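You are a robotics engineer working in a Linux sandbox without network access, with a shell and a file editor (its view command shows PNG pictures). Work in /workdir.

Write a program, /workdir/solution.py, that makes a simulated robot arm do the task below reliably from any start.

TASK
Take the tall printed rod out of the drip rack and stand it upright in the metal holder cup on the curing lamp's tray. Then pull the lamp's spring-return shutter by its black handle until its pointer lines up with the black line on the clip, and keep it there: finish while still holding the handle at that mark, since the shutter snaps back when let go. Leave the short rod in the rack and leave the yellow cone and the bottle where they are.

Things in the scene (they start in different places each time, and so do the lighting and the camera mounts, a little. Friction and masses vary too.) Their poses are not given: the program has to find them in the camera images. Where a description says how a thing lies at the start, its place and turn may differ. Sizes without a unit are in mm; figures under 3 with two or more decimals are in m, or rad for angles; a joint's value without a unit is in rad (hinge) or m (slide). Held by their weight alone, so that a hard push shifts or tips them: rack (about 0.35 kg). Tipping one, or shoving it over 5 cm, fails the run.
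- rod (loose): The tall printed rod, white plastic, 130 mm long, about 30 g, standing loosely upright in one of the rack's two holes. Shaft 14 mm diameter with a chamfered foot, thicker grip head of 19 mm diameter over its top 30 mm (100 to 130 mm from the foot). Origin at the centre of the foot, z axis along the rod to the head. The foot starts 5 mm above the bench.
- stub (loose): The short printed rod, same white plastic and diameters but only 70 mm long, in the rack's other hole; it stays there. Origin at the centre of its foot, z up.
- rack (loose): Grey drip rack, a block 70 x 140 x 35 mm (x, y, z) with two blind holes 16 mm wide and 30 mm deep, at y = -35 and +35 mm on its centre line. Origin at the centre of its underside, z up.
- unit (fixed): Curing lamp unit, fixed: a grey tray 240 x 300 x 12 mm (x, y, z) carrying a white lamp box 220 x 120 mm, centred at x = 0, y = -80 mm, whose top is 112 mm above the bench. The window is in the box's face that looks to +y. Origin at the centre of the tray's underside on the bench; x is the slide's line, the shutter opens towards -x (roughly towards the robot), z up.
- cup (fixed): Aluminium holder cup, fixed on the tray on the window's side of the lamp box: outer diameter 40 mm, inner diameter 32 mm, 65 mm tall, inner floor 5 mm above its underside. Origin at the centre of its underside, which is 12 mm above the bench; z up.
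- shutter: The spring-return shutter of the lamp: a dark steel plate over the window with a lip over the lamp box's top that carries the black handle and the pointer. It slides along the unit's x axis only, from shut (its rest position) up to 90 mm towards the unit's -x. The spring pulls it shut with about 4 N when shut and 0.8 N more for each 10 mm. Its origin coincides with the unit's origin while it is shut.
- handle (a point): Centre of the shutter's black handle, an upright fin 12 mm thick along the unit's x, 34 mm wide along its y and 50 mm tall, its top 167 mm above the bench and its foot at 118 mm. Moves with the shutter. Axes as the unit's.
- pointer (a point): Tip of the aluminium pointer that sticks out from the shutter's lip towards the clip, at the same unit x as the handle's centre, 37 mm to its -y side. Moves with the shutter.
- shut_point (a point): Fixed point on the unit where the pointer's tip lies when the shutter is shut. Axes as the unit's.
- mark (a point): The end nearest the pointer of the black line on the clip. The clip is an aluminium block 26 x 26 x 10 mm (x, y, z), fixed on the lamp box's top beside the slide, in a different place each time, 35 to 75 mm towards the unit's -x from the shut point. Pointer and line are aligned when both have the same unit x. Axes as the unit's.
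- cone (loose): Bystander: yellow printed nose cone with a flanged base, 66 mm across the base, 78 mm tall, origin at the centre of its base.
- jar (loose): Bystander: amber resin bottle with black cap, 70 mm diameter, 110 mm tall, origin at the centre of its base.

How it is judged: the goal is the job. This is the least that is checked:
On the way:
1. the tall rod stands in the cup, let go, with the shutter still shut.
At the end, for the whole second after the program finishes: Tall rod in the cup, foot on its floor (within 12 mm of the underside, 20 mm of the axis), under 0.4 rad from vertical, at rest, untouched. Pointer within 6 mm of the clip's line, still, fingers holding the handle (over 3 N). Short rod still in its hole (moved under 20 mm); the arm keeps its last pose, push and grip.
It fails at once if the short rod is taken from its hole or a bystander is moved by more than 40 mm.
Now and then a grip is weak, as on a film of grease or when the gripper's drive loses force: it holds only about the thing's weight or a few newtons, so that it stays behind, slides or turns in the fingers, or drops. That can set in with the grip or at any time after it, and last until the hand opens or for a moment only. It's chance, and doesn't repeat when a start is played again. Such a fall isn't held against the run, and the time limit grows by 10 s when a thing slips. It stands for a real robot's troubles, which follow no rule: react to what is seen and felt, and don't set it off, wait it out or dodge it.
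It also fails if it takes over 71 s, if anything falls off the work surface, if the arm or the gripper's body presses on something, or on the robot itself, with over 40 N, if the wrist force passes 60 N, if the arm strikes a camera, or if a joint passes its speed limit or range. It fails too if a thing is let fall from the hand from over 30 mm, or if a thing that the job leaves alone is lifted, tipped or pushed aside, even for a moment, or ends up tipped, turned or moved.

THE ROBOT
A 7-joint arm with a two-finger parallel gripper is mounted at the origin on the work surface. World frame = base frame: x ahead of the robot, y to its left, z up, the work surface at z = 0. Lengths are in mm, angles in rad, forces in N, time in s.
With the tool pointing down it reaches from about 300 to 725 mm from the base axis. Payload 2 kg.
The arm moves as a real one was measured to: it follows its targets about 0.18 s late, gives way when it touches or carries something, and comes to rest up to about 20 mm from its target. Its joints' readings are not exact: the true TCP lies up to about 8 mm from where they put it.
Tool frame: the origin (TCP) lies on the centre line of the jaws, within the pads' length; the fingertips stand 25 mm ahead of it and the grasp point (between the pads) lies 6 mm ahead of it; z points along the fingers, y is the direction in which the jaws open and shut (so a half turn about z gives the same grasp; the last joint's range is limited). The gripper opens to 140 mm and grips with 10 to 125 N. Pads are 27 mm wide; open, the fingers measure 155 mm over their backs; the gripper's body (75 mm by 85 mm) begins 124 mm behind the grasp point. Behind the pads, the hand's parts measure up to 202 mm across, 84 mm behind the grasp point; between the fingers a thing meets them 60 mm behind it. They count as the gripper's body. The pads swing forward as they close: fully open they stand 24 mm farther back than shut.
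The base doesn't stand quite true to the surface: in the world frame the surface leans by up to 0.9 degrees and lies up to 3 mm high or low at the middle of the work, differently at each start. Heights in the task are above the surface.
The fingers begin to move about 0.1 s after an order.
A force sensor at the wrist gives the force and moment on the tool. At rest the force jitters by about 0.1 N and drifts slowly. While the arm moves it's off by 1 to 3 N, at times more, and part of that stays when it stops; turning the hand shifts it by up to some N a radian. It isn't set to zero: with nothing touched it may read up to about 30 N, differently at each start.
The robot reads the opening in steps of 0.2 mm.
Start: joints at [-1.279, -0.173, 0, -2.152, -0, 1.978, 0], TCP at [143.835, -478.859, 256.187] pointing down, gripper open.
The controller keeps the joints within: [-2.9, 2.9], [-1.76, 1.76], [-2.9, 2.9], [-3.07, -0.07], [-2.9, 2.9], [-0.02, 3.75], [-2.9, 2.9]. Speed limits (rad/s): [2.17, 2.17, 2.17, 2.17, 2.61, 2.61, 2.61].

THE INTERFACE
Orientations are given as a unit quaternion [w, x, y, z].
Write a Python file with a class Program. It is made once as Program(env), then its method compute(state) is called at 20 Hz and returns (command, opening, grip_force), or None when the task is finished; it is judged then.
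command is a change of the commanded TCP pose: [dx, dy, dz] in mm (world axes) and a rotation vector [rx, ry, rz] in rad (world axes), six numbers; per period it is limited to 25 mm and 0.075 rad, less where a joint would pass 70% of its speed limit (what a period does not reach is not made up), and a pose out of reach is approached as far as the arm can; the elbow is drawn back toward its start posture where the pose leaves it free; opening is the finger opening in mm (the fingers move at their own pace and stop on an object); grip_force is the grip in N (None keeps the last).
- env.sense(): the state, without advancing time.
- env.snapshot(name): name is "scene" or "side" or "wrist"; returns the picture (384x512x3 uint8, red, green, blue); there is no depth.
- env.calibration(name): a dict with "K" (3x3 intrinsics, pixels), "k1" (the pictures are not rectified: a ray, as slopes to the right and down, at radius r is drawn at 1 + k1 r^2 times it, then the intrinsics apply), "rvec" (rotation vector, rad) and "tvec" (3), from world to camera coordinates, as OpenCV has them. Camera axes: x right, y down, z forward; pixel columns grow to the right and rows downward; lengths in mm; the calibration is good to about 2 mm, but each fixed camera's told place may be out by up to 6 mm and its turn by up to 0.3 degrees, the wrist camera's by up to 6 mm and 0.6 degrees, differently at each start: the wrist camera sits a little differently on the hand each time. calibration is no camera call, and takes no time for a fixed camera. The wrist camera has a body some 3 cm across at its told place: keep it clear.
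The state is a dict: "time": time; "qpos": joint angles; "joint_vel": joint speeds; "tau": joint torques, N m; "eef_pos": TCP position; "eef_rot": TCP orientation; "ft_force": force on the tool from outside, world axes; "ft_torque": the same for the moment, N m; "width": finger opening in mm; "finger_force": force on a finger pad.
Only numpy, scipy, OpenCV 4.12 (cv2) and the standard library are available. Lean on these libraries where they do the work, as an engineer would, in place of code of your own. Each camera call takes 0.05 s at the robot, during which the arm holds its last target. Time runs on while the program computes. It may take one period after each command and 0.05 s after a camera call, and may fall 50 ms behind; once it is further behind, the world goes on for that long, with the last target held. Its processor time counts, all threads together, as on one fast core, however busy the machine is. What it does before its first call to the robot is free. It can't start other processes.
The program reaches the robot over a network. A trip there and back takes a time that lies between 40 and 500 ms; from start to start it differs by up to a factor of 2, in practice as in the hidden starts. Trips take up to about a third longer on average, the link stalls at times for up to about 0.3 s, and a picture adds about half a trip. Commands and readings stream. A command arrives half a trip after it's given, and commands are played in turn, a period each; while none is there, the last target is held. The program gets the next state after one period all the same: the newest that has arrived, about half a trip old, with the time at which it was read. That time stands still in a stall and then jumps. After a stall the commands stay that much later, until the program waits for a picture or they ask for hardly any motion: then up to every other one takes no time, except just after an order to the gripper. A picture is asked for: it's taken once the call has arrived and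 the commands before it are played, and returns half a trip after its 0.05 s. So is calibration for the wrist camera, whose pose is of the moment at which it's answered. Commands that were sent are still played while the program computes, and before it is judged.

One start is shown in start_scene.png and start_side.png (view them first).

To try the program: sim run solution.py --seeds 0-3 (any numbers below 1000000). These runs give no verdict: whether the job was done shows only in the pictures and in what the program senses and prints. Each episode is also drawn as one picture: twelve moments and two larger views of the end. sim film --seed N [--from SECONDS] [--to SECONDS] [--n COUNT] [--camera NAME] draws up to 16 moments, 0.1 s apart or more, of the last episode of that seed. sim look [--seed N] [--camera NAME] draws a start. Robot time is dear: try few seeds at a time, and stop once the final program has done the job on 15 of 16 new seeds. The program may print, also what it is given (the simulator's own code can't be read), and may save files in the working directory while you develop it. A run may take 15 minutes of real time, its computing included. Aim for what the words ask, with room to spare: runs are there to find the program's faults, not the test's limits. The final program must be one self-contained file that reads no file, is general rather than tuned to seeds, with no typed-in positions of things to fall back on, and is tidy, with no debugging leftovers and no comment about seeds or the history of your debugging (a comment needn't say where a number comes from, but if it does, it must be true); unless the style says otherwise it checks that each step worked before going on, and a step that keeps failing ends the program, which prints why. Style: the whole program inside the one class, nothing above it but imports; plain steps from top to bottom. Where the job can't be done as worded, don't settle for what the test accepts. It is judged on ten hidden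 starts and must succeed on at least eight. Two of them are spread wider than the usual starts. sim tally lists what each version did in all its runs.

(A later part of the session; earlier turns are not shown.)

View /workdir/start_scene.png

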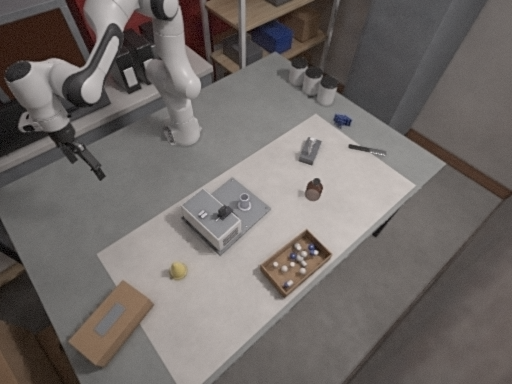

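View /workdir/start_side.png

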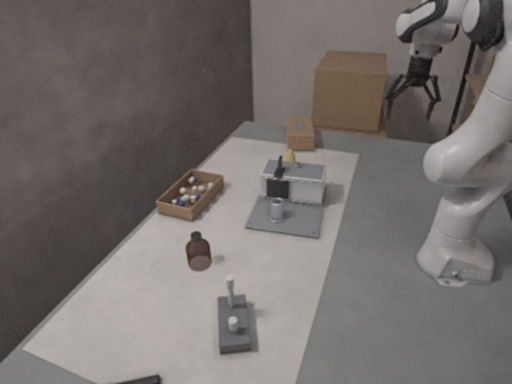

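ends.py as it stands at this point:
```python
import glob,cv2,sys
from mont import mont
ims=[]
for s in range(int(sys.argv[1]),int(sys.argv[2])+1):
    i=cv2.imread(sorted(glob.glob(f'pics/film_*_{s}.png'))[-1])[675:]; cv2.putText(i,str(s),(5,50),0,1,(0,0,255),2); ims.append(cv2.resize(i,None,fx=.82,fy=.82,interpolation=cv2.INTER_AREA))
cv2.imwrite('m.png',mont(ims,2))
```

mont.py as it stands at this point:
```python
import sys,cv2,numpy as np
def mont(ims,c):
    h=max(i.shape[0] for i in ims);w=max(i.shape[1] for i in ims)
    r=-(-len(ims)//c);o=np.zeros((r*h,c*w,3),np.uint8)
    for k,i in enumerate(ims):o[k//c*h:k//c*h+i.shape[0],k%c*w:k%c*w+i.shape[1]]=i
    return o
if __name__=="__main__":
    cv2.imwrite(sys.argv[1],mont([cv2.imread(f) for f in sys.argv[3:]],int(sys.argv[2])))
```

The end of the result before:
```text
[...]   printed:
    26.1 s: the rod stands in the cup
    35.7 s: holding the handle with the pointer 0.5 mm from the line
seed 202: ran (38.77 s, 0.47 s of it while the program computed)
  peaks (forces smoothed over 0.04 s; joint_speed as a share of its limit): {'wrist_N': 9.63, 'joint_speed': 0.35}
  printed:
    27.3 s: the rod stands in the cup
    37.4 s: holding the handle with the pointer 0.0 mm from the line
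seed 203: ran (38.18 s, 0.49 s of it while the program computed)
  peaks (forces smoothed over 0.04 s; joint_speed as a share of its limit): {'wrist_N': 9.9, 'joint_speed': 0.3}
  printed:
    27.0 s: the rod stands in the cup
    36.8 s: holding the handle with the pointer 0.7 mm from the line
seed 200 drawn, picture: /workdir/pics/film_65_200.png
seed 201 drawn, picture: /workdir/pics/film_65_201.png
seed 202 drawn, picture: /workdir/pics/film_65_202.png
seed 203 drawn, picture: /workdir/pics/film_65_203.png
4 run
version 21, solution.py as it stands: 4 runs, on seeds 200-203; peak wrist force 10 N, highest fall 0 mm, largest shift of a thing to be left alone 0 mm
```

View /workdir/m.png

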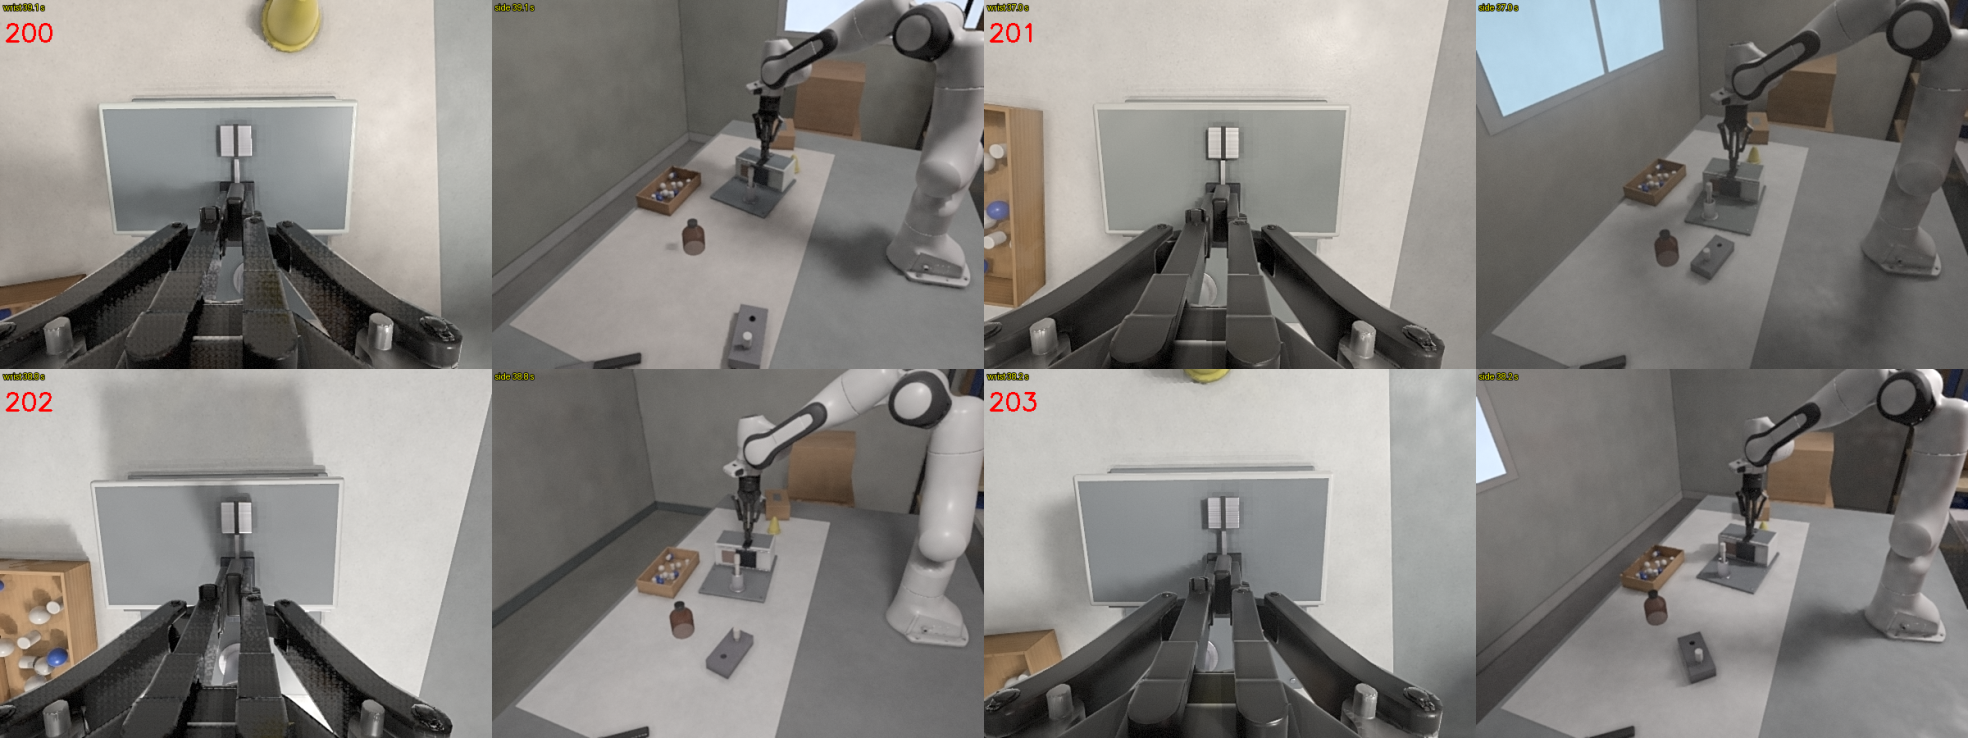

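```bash
cd /workdir && sim run solution.py --seeds 204-209 | grep -v drawn; python3 ends.py 204 209; sim tally | tail -1
```

View /workdir/m.png

```text
seed 204: ran (42.22 s, 0.45 s of it while the program computed)
  peaks (forces smoothed over 0.04 s; joint_speed as a share of its limit): {'wrist_N': 10.83, 'joint_speed': 0.3}
  printed:
    29.9 s: the rod stands in the cup
    40.9 s: holding the handle with the pointer 0.4 mm from the line
seed 205: ran (39.88 s, 0.47 s of it while the program computed)
  peaks (forces smoothed over 0.04 s; joint_speed as a share of its limit): {'wrist_N': 9.86, 'joint_speed': 0.29}
  printed:
    28.4 s: the rod stands in the cup
    38.5 s: holding the handle with the pointer 0.4 mm from the line
seed 206: ran (38.89 s, 0.47 s of it while the program computed)
  peaks (forces smoothed over 0.04 s; joint_speed as a share of its limit): {'wrist_N': 7.71, 'joint_speed': 0.28}
  printed:
    28.3 s: the rod stands in the cup
    37.5 s: holding the handle with the pointer 0.1 mm from the line
seed 207: ran (36.28 s, 0.47 s of it while the program computed)
  peaks (forces smoothed over 0.04 s; joint_speed as a share of its limit): {'wrist_N': 8.15, 'joint_speed': 0.32}
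  printed:
    25.5 s: the rod stands in the cup
    35.0 s: holding the handle with the pointer 0.1 mm from the line
seed 208: ran (39.16 s, 0.47 s of it while the program computed)
  peaks (forces smoothed over 0.04 s; joint_speed as a share of its limit): {'wrist_N': 7.56, 'joint_speed': 0.44}
  printed:
    28.9 s: the rod stands in the cup
    37.8 s: holding the handle with the pointer 0.5 mm from the line
seed 209: ran (38.53 s, 0.47 s of it while the program computed)
  peaks (forces smoothed over 0.04 s; joint_speed as a share of its limit): {'wrist_N': 10.08, 'joint_speed': 0.28}
  printed:
    27.3 s: the rod stands in the cup
    37.2 s: holding the handle with the pointer 0.4 mm from the line
6 run
version 21, solution.py as it stands: 10 runs, on seeds 200-209; peak wrist force 11 N, highest fall 0 mm, largest shift of a thing to be left alone 0 mm
```

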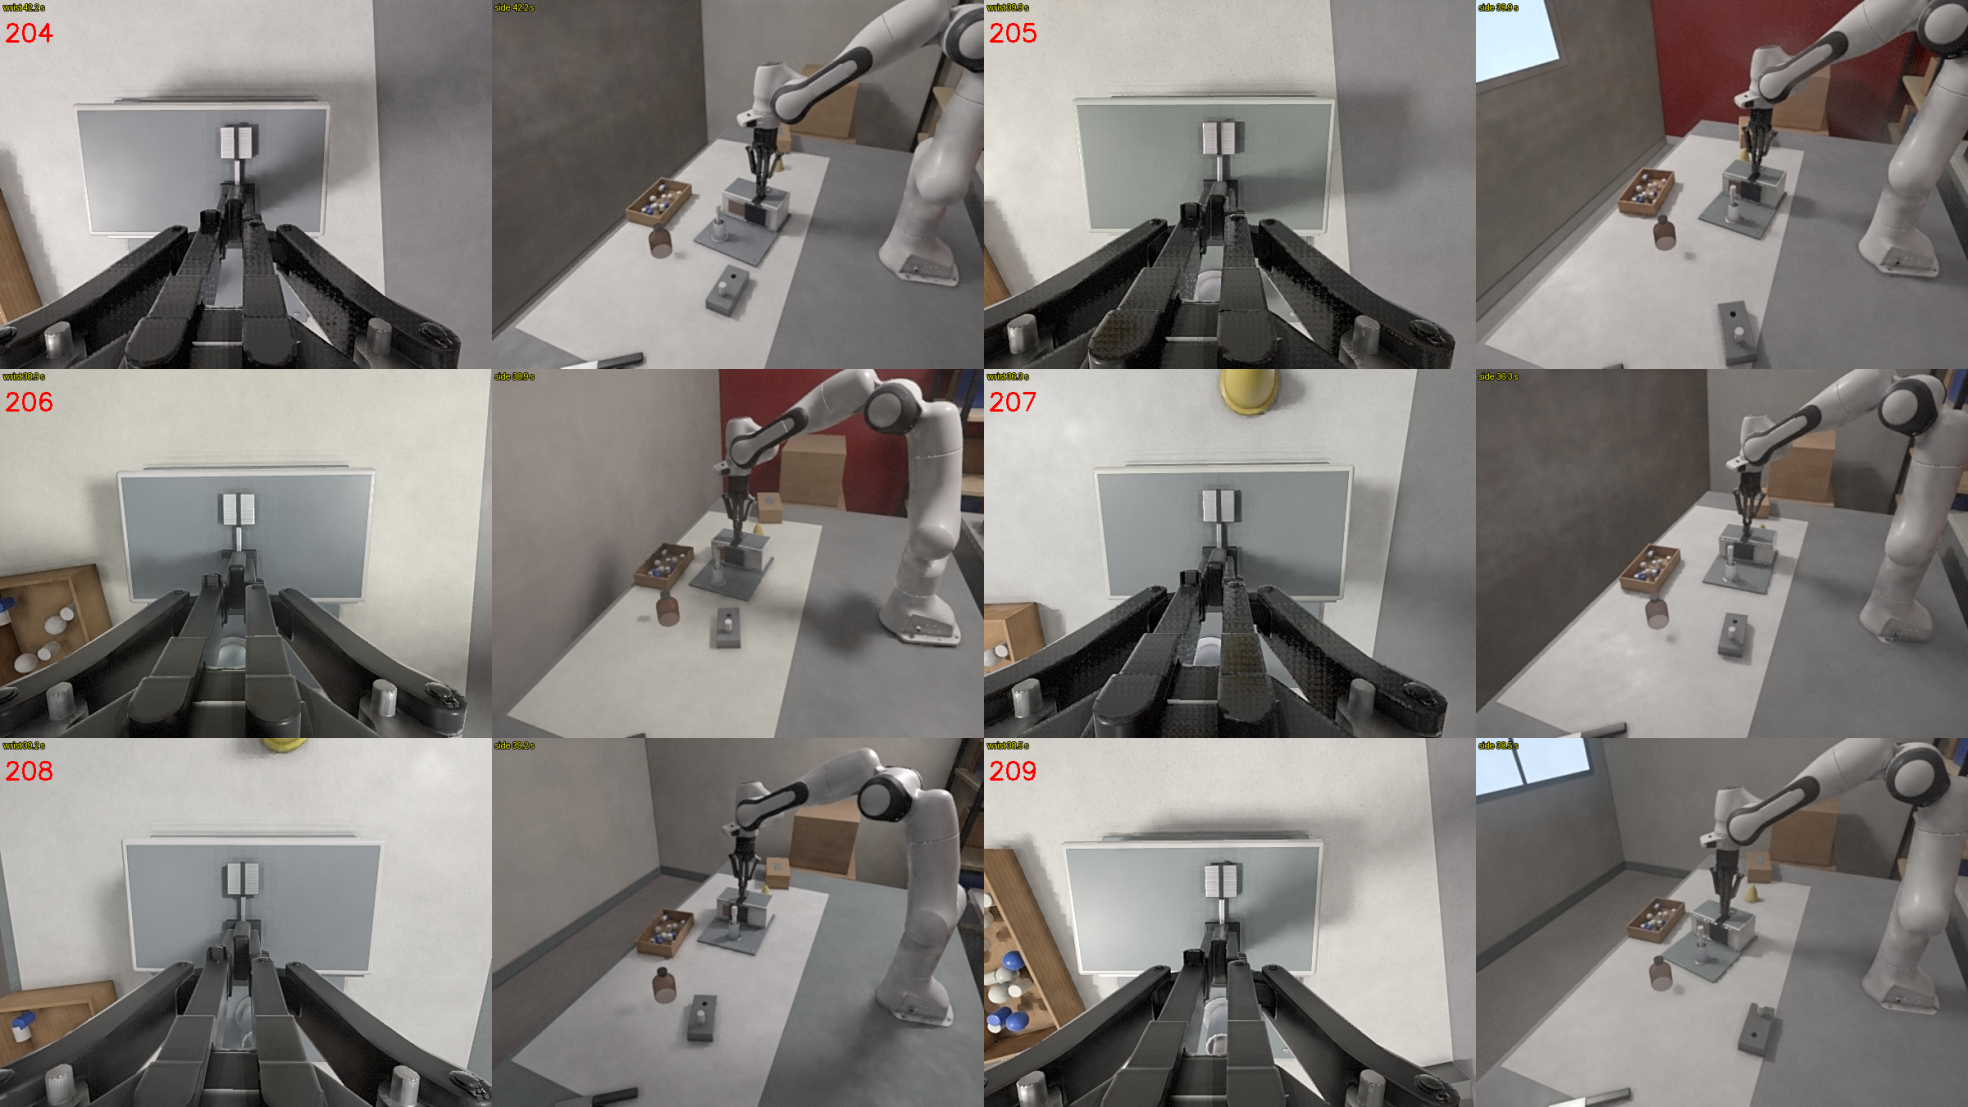

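```bash
cd /workdir && sim run solution.py --seeds 210-215 | grep -v drawn; python3 ends.py 210 215; sim tally | tail -1; sim film --seed 200 --from 28.0 --to 28.2 --n 1 --camera wrist
```

View /workdir/m.png

```text
seed 210: ran (41.79 s, 0.47 s of it while the program computed)
  peaks (forces smoothed over 0.04 s; joint_speed as a share of its limit): {'wrist_N': 11.03, 'joint_speed': 0.4}
  printed:
    29.7 s: the rod stands in the cup
    40.4 s: holding the handle with the pointer 0.2 mm from the line
seed 211: ran (41.66 s, 0.53 s of it while the program computed)
  peaks (forces smoothed over 0.04 s; joint_speed as a share of its limit): {'wrist_N': 9.71, 'joint_speed': 0.31}
  printed:
    16.0 s: the grip on the rod is weak
    29.5 s: the rod stands in the cup
    40.3 s: holding the handle with the pointer 0.3 mm from the line
seed 212: ran (41.14 s, 0.5 s of it while the program computed)
  peaks (forces smoothed over 0.04 s; joint_speed as a share of its limit): {'wrist_N': 10.24, 'joint_speed': 0.35}
  printed:
    29.1 s: the rod stands in the cup
    39.8 s: holding the handle with the pointer 0.1 mm from the line
seed 213: ran (41.43 s, 0.52 s of it while the program computed)
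  peaks (forces smoothed over 0.04 s; joint_speed as a share of its limit): {'wrist_N': 9.86, 'joint_speed': 0.3}
  printed:
    29.4 s: the rod stands in the cup
    40.1 s: holding the handle with the pointer 0.0 mm from the line
seed 214: ran (38.98 s, 0.47 s of it while the program computed)
  peaks (forces smoothed over 0.04 s; joint_speed as a share of its limit): {'wrist_N': 9.12, 'joint_speed': 0.41}
  printed:
    28.1 s: the rod stands in the cup
    37.6 s: holding the handle with the pointer 0.2 mm from the line
seed 215: ran (39.63 s, 0.45 s of it while the program computed)
  peaks (forces smoothed over 0.04 s; joint_speed as a share of its limit): {'wrist_N': 9.07, 'joint_speed': 0.4}
  printed:
    28.6 s: the rod stands in the cup
    38.3 s: holding the handle with the pointer 0.4 mm from the line
6 run
version 21, solution.py as it stands: 16 runs, on seeds 200-215; peak wrist force 11 N, highest fall 0 mm, largest shift of a thing to be left alone 3 mm
picture: /workdir/pics/part_0_200.png
```

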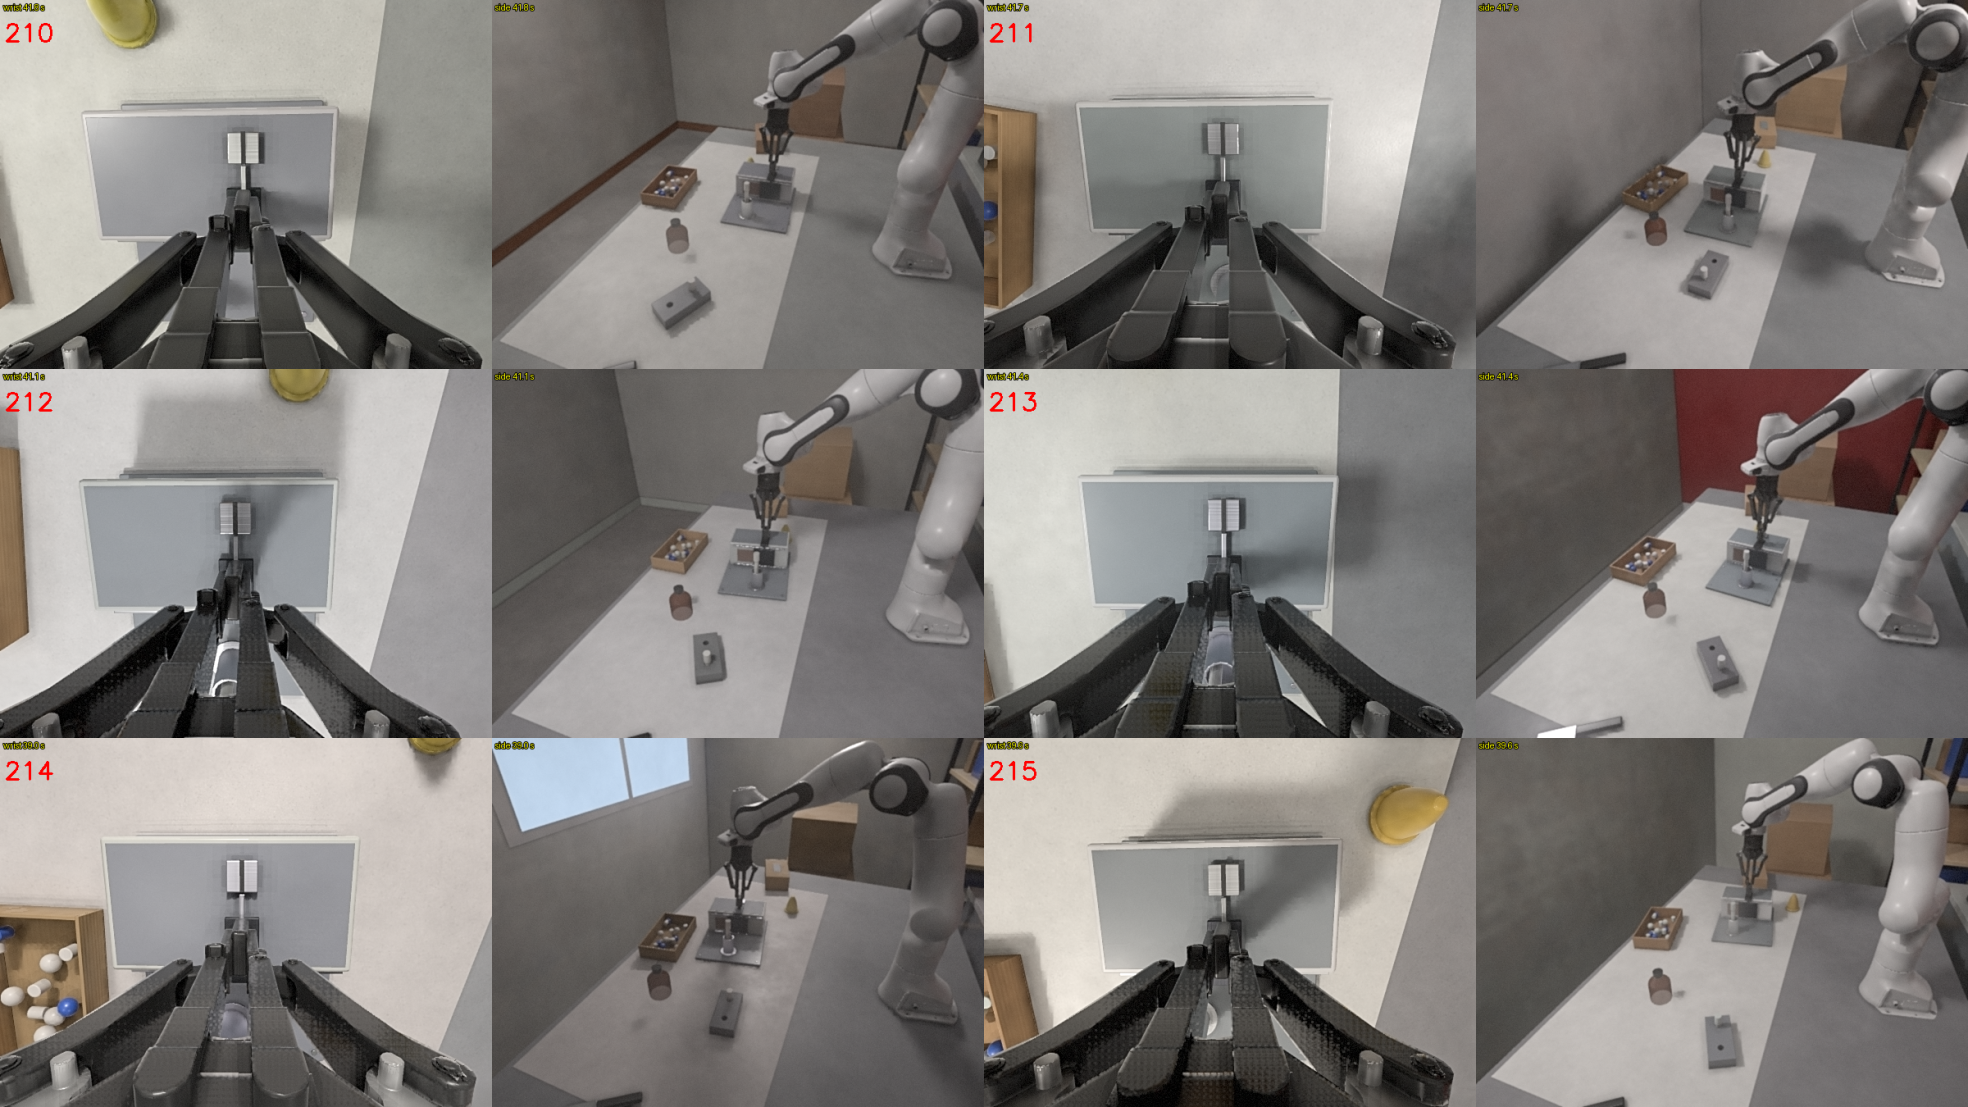

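```bash
cd /workdir && cat > v6.py <<'E'
import subprocess,cv2
from mont import mont
T={200:28.2,201:26.1,202:27.3,203:27.0,204:29.9,205:28.4,206:28.3,207:25.5,208:28.9,209:27.3,210:29.7,211:29.5,212:29.1,213:29.4,214:28.1,215:28.6}
ims=[]
for s,t in T.items():
    o=subprocess.run(f'sim film --seed {s} --from {t-.1:.1f} --to {t+.1:.1f} --n 1 --camera wrist',shell=True,capture_output=True,text=True).stdout
    i=cv2.imread(o.split()[-1]); i=cv2.resize(i,(512,384),interpolation=cv2.INTER_AREA)
    i=cv2.resize(i[60:200,100:260],None,fx=2.6,fy=2.6,interpolation=cv2.INTER_CUBIC); cv2.putText(i,str(s),(5,25),0,.8,(0,0,255),2); ims.append(i)
cv2.imwrite('m.png',mont(ims,4))
ims=[]
for s in (102,105,107):
    o=subprocess.run(f'sim film --seed {s} --from 26 --to 41 --n 16 --camera wrist',shell=True,capture_output=True,text=True).stdout
    ims.append(cv2.imread(o.split()[-1]))
cv2.imwrite('m2.png',mont(ims,2))
E
python3 v6.py; python3 -m pyflakes solution.py; awk 'length>120' solution.py; grep -n -i 'seed\|debug\|open(' solution.py; wc -l solution.py
```

View /workdir/m.png

View /workdir/m2.png

```text
305:            rod = yield from self.lay_rod_in_the_open(rod, obstacles)
354:    def lay_rod_in_the_open(self, rod, obstacles):
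829 solution.py
```

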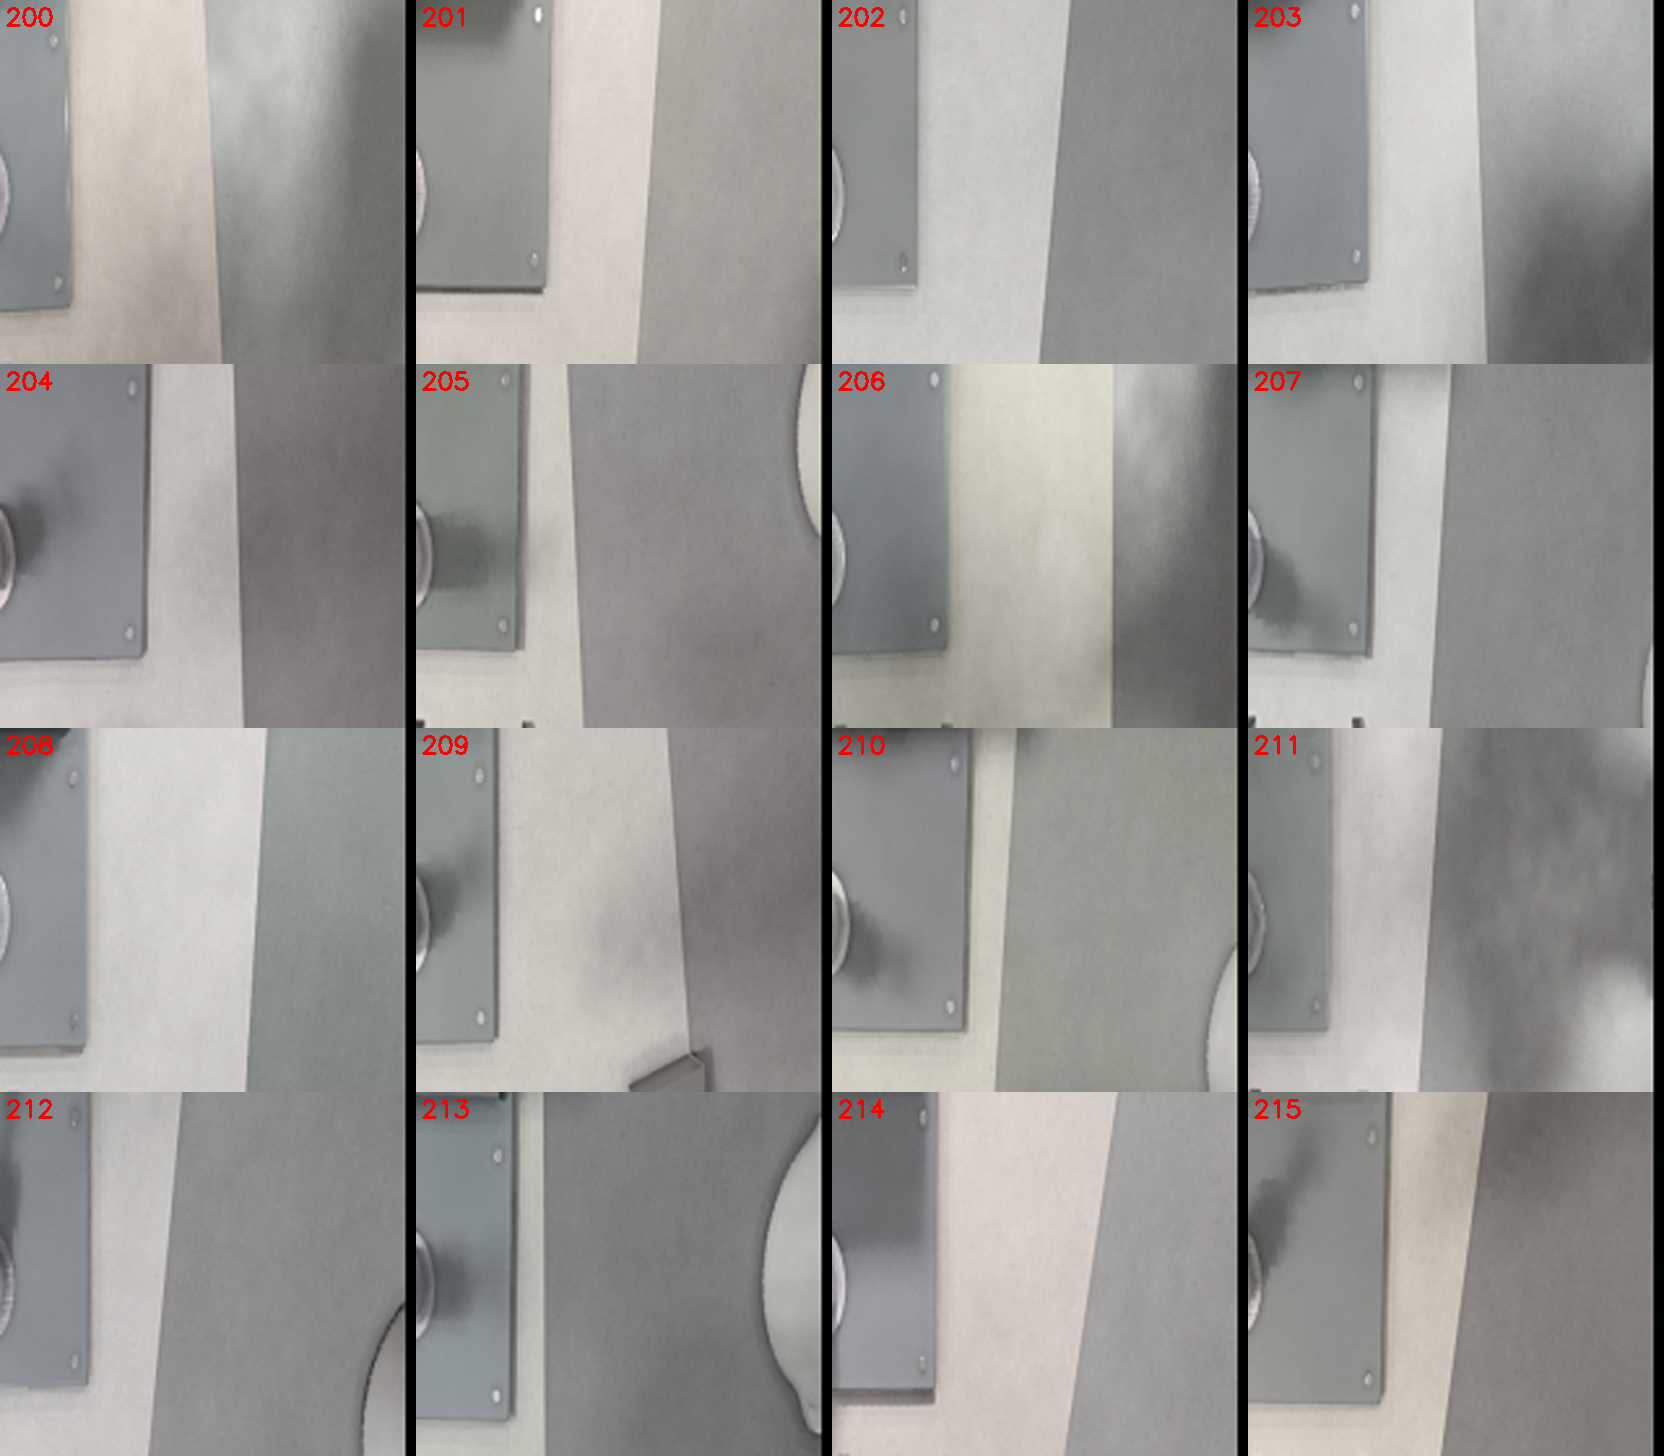

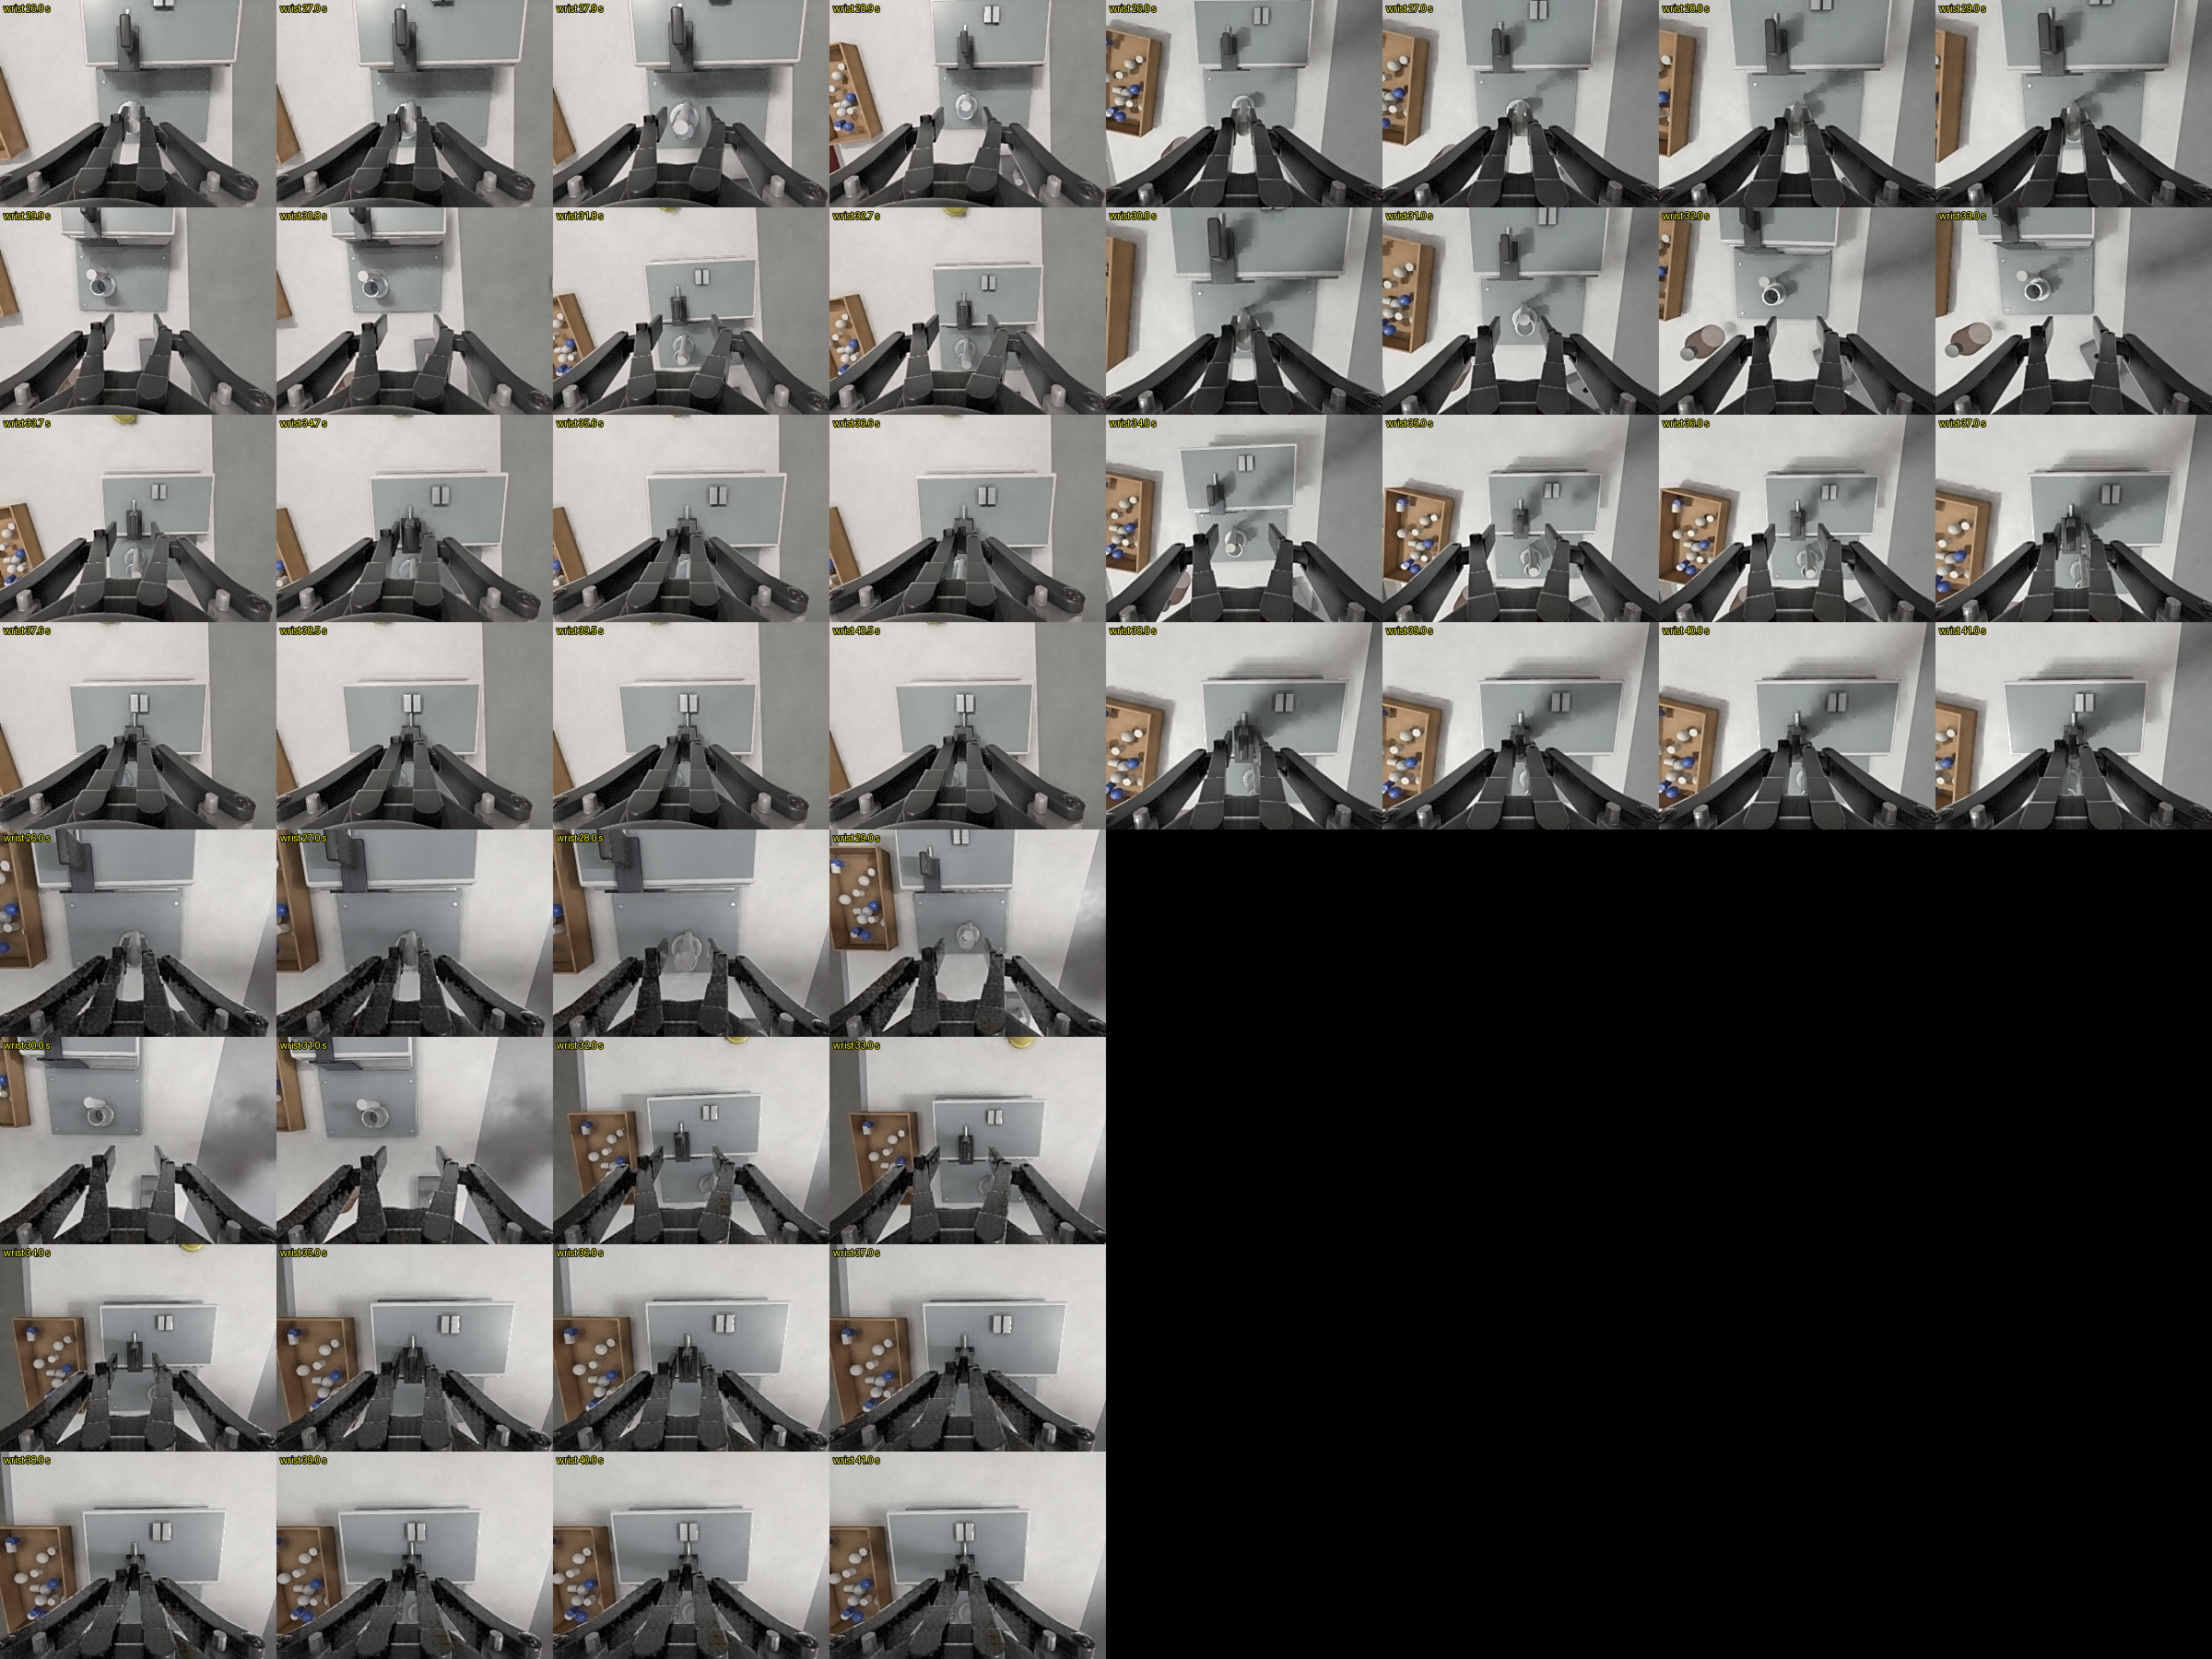

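```bash
cd /workdir && python3 - <<'E'
import glob,cv2,os
from mont import mont
ims=[]
for s in range(200,216):
    i=cv2.imread(max(glob.glob(f'pics/part_*_{s}.png'),key=os.path.getmtime)); i=cv2.resize(i[:,:i.shape[1]//2],(512,384),interpolation=cv2.INTER_AREA)
    i=cv2.resize(i[80:185,105:235],None,fx=3,fy=3,interpolation=cv2.INTER_CUBIC); cv2.putText(i,str(s),(5,25),0,.8,(0,0,255),2); ims.append(i)
cv2.imwrite('m.png',mont(ims,4))
E
```

View /workdir/m.png

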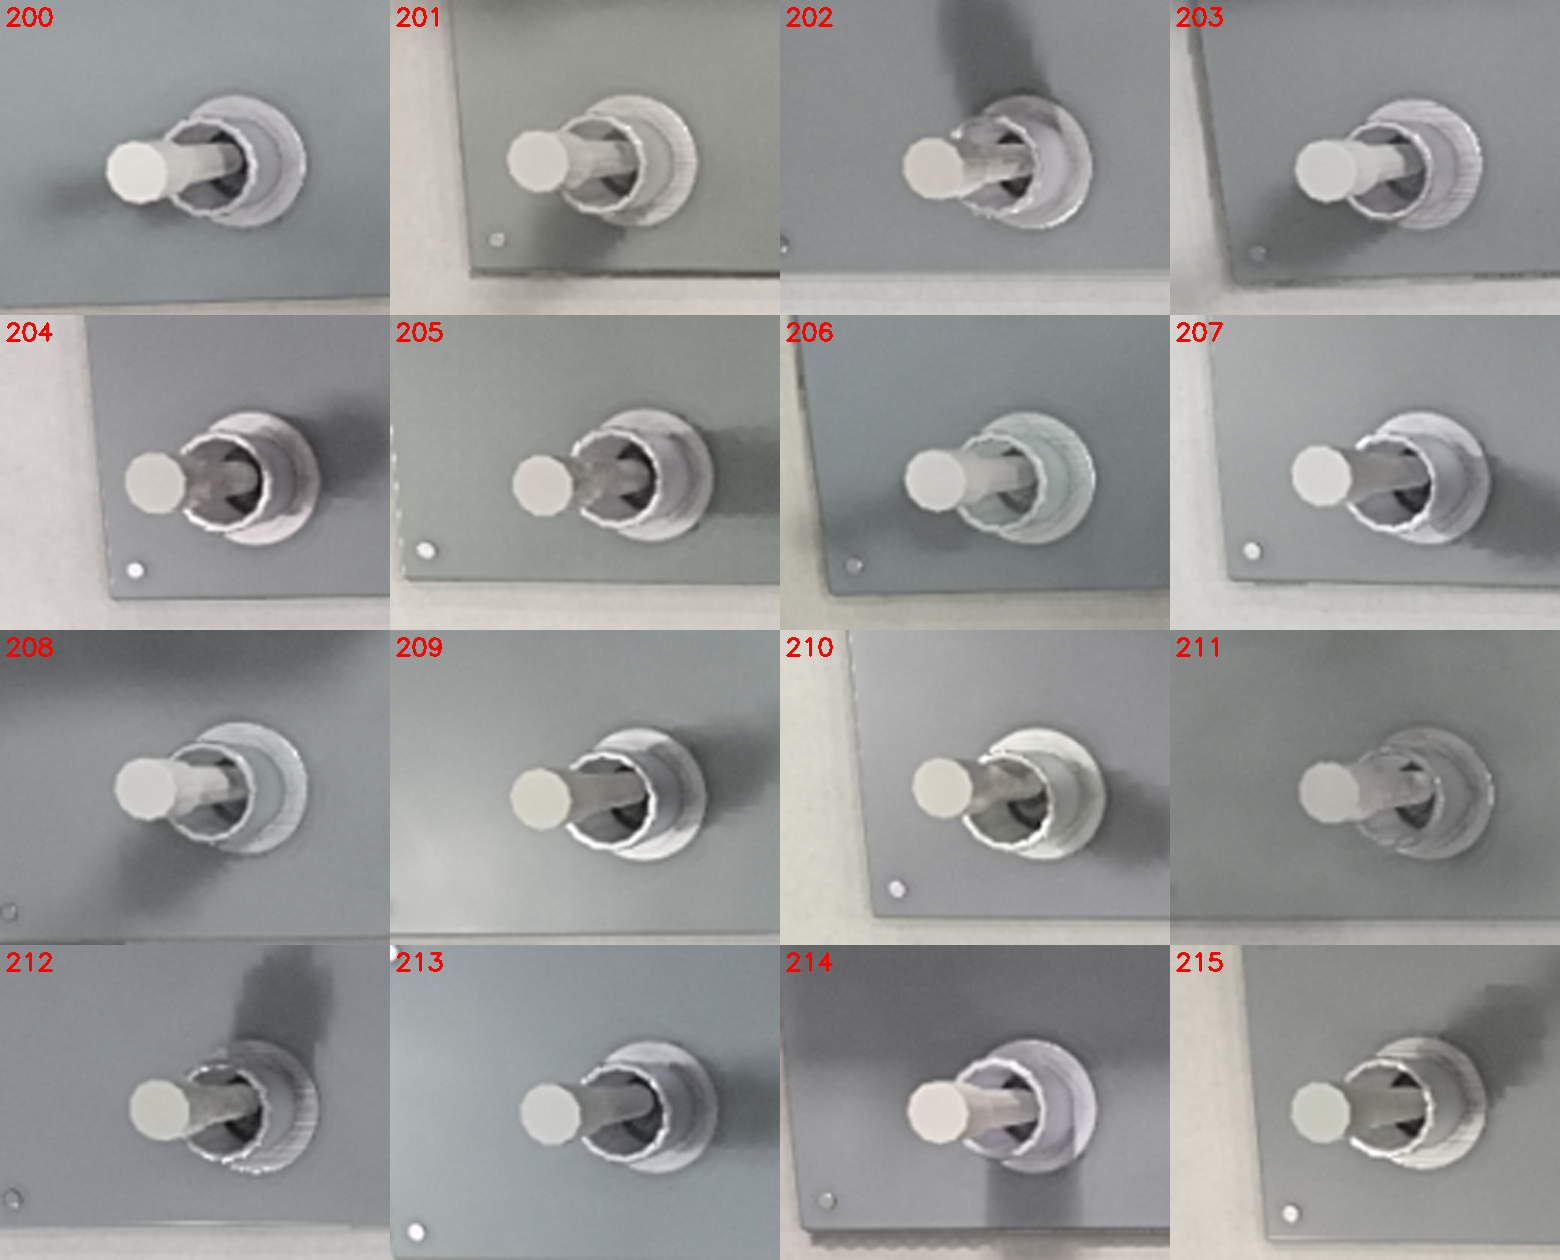

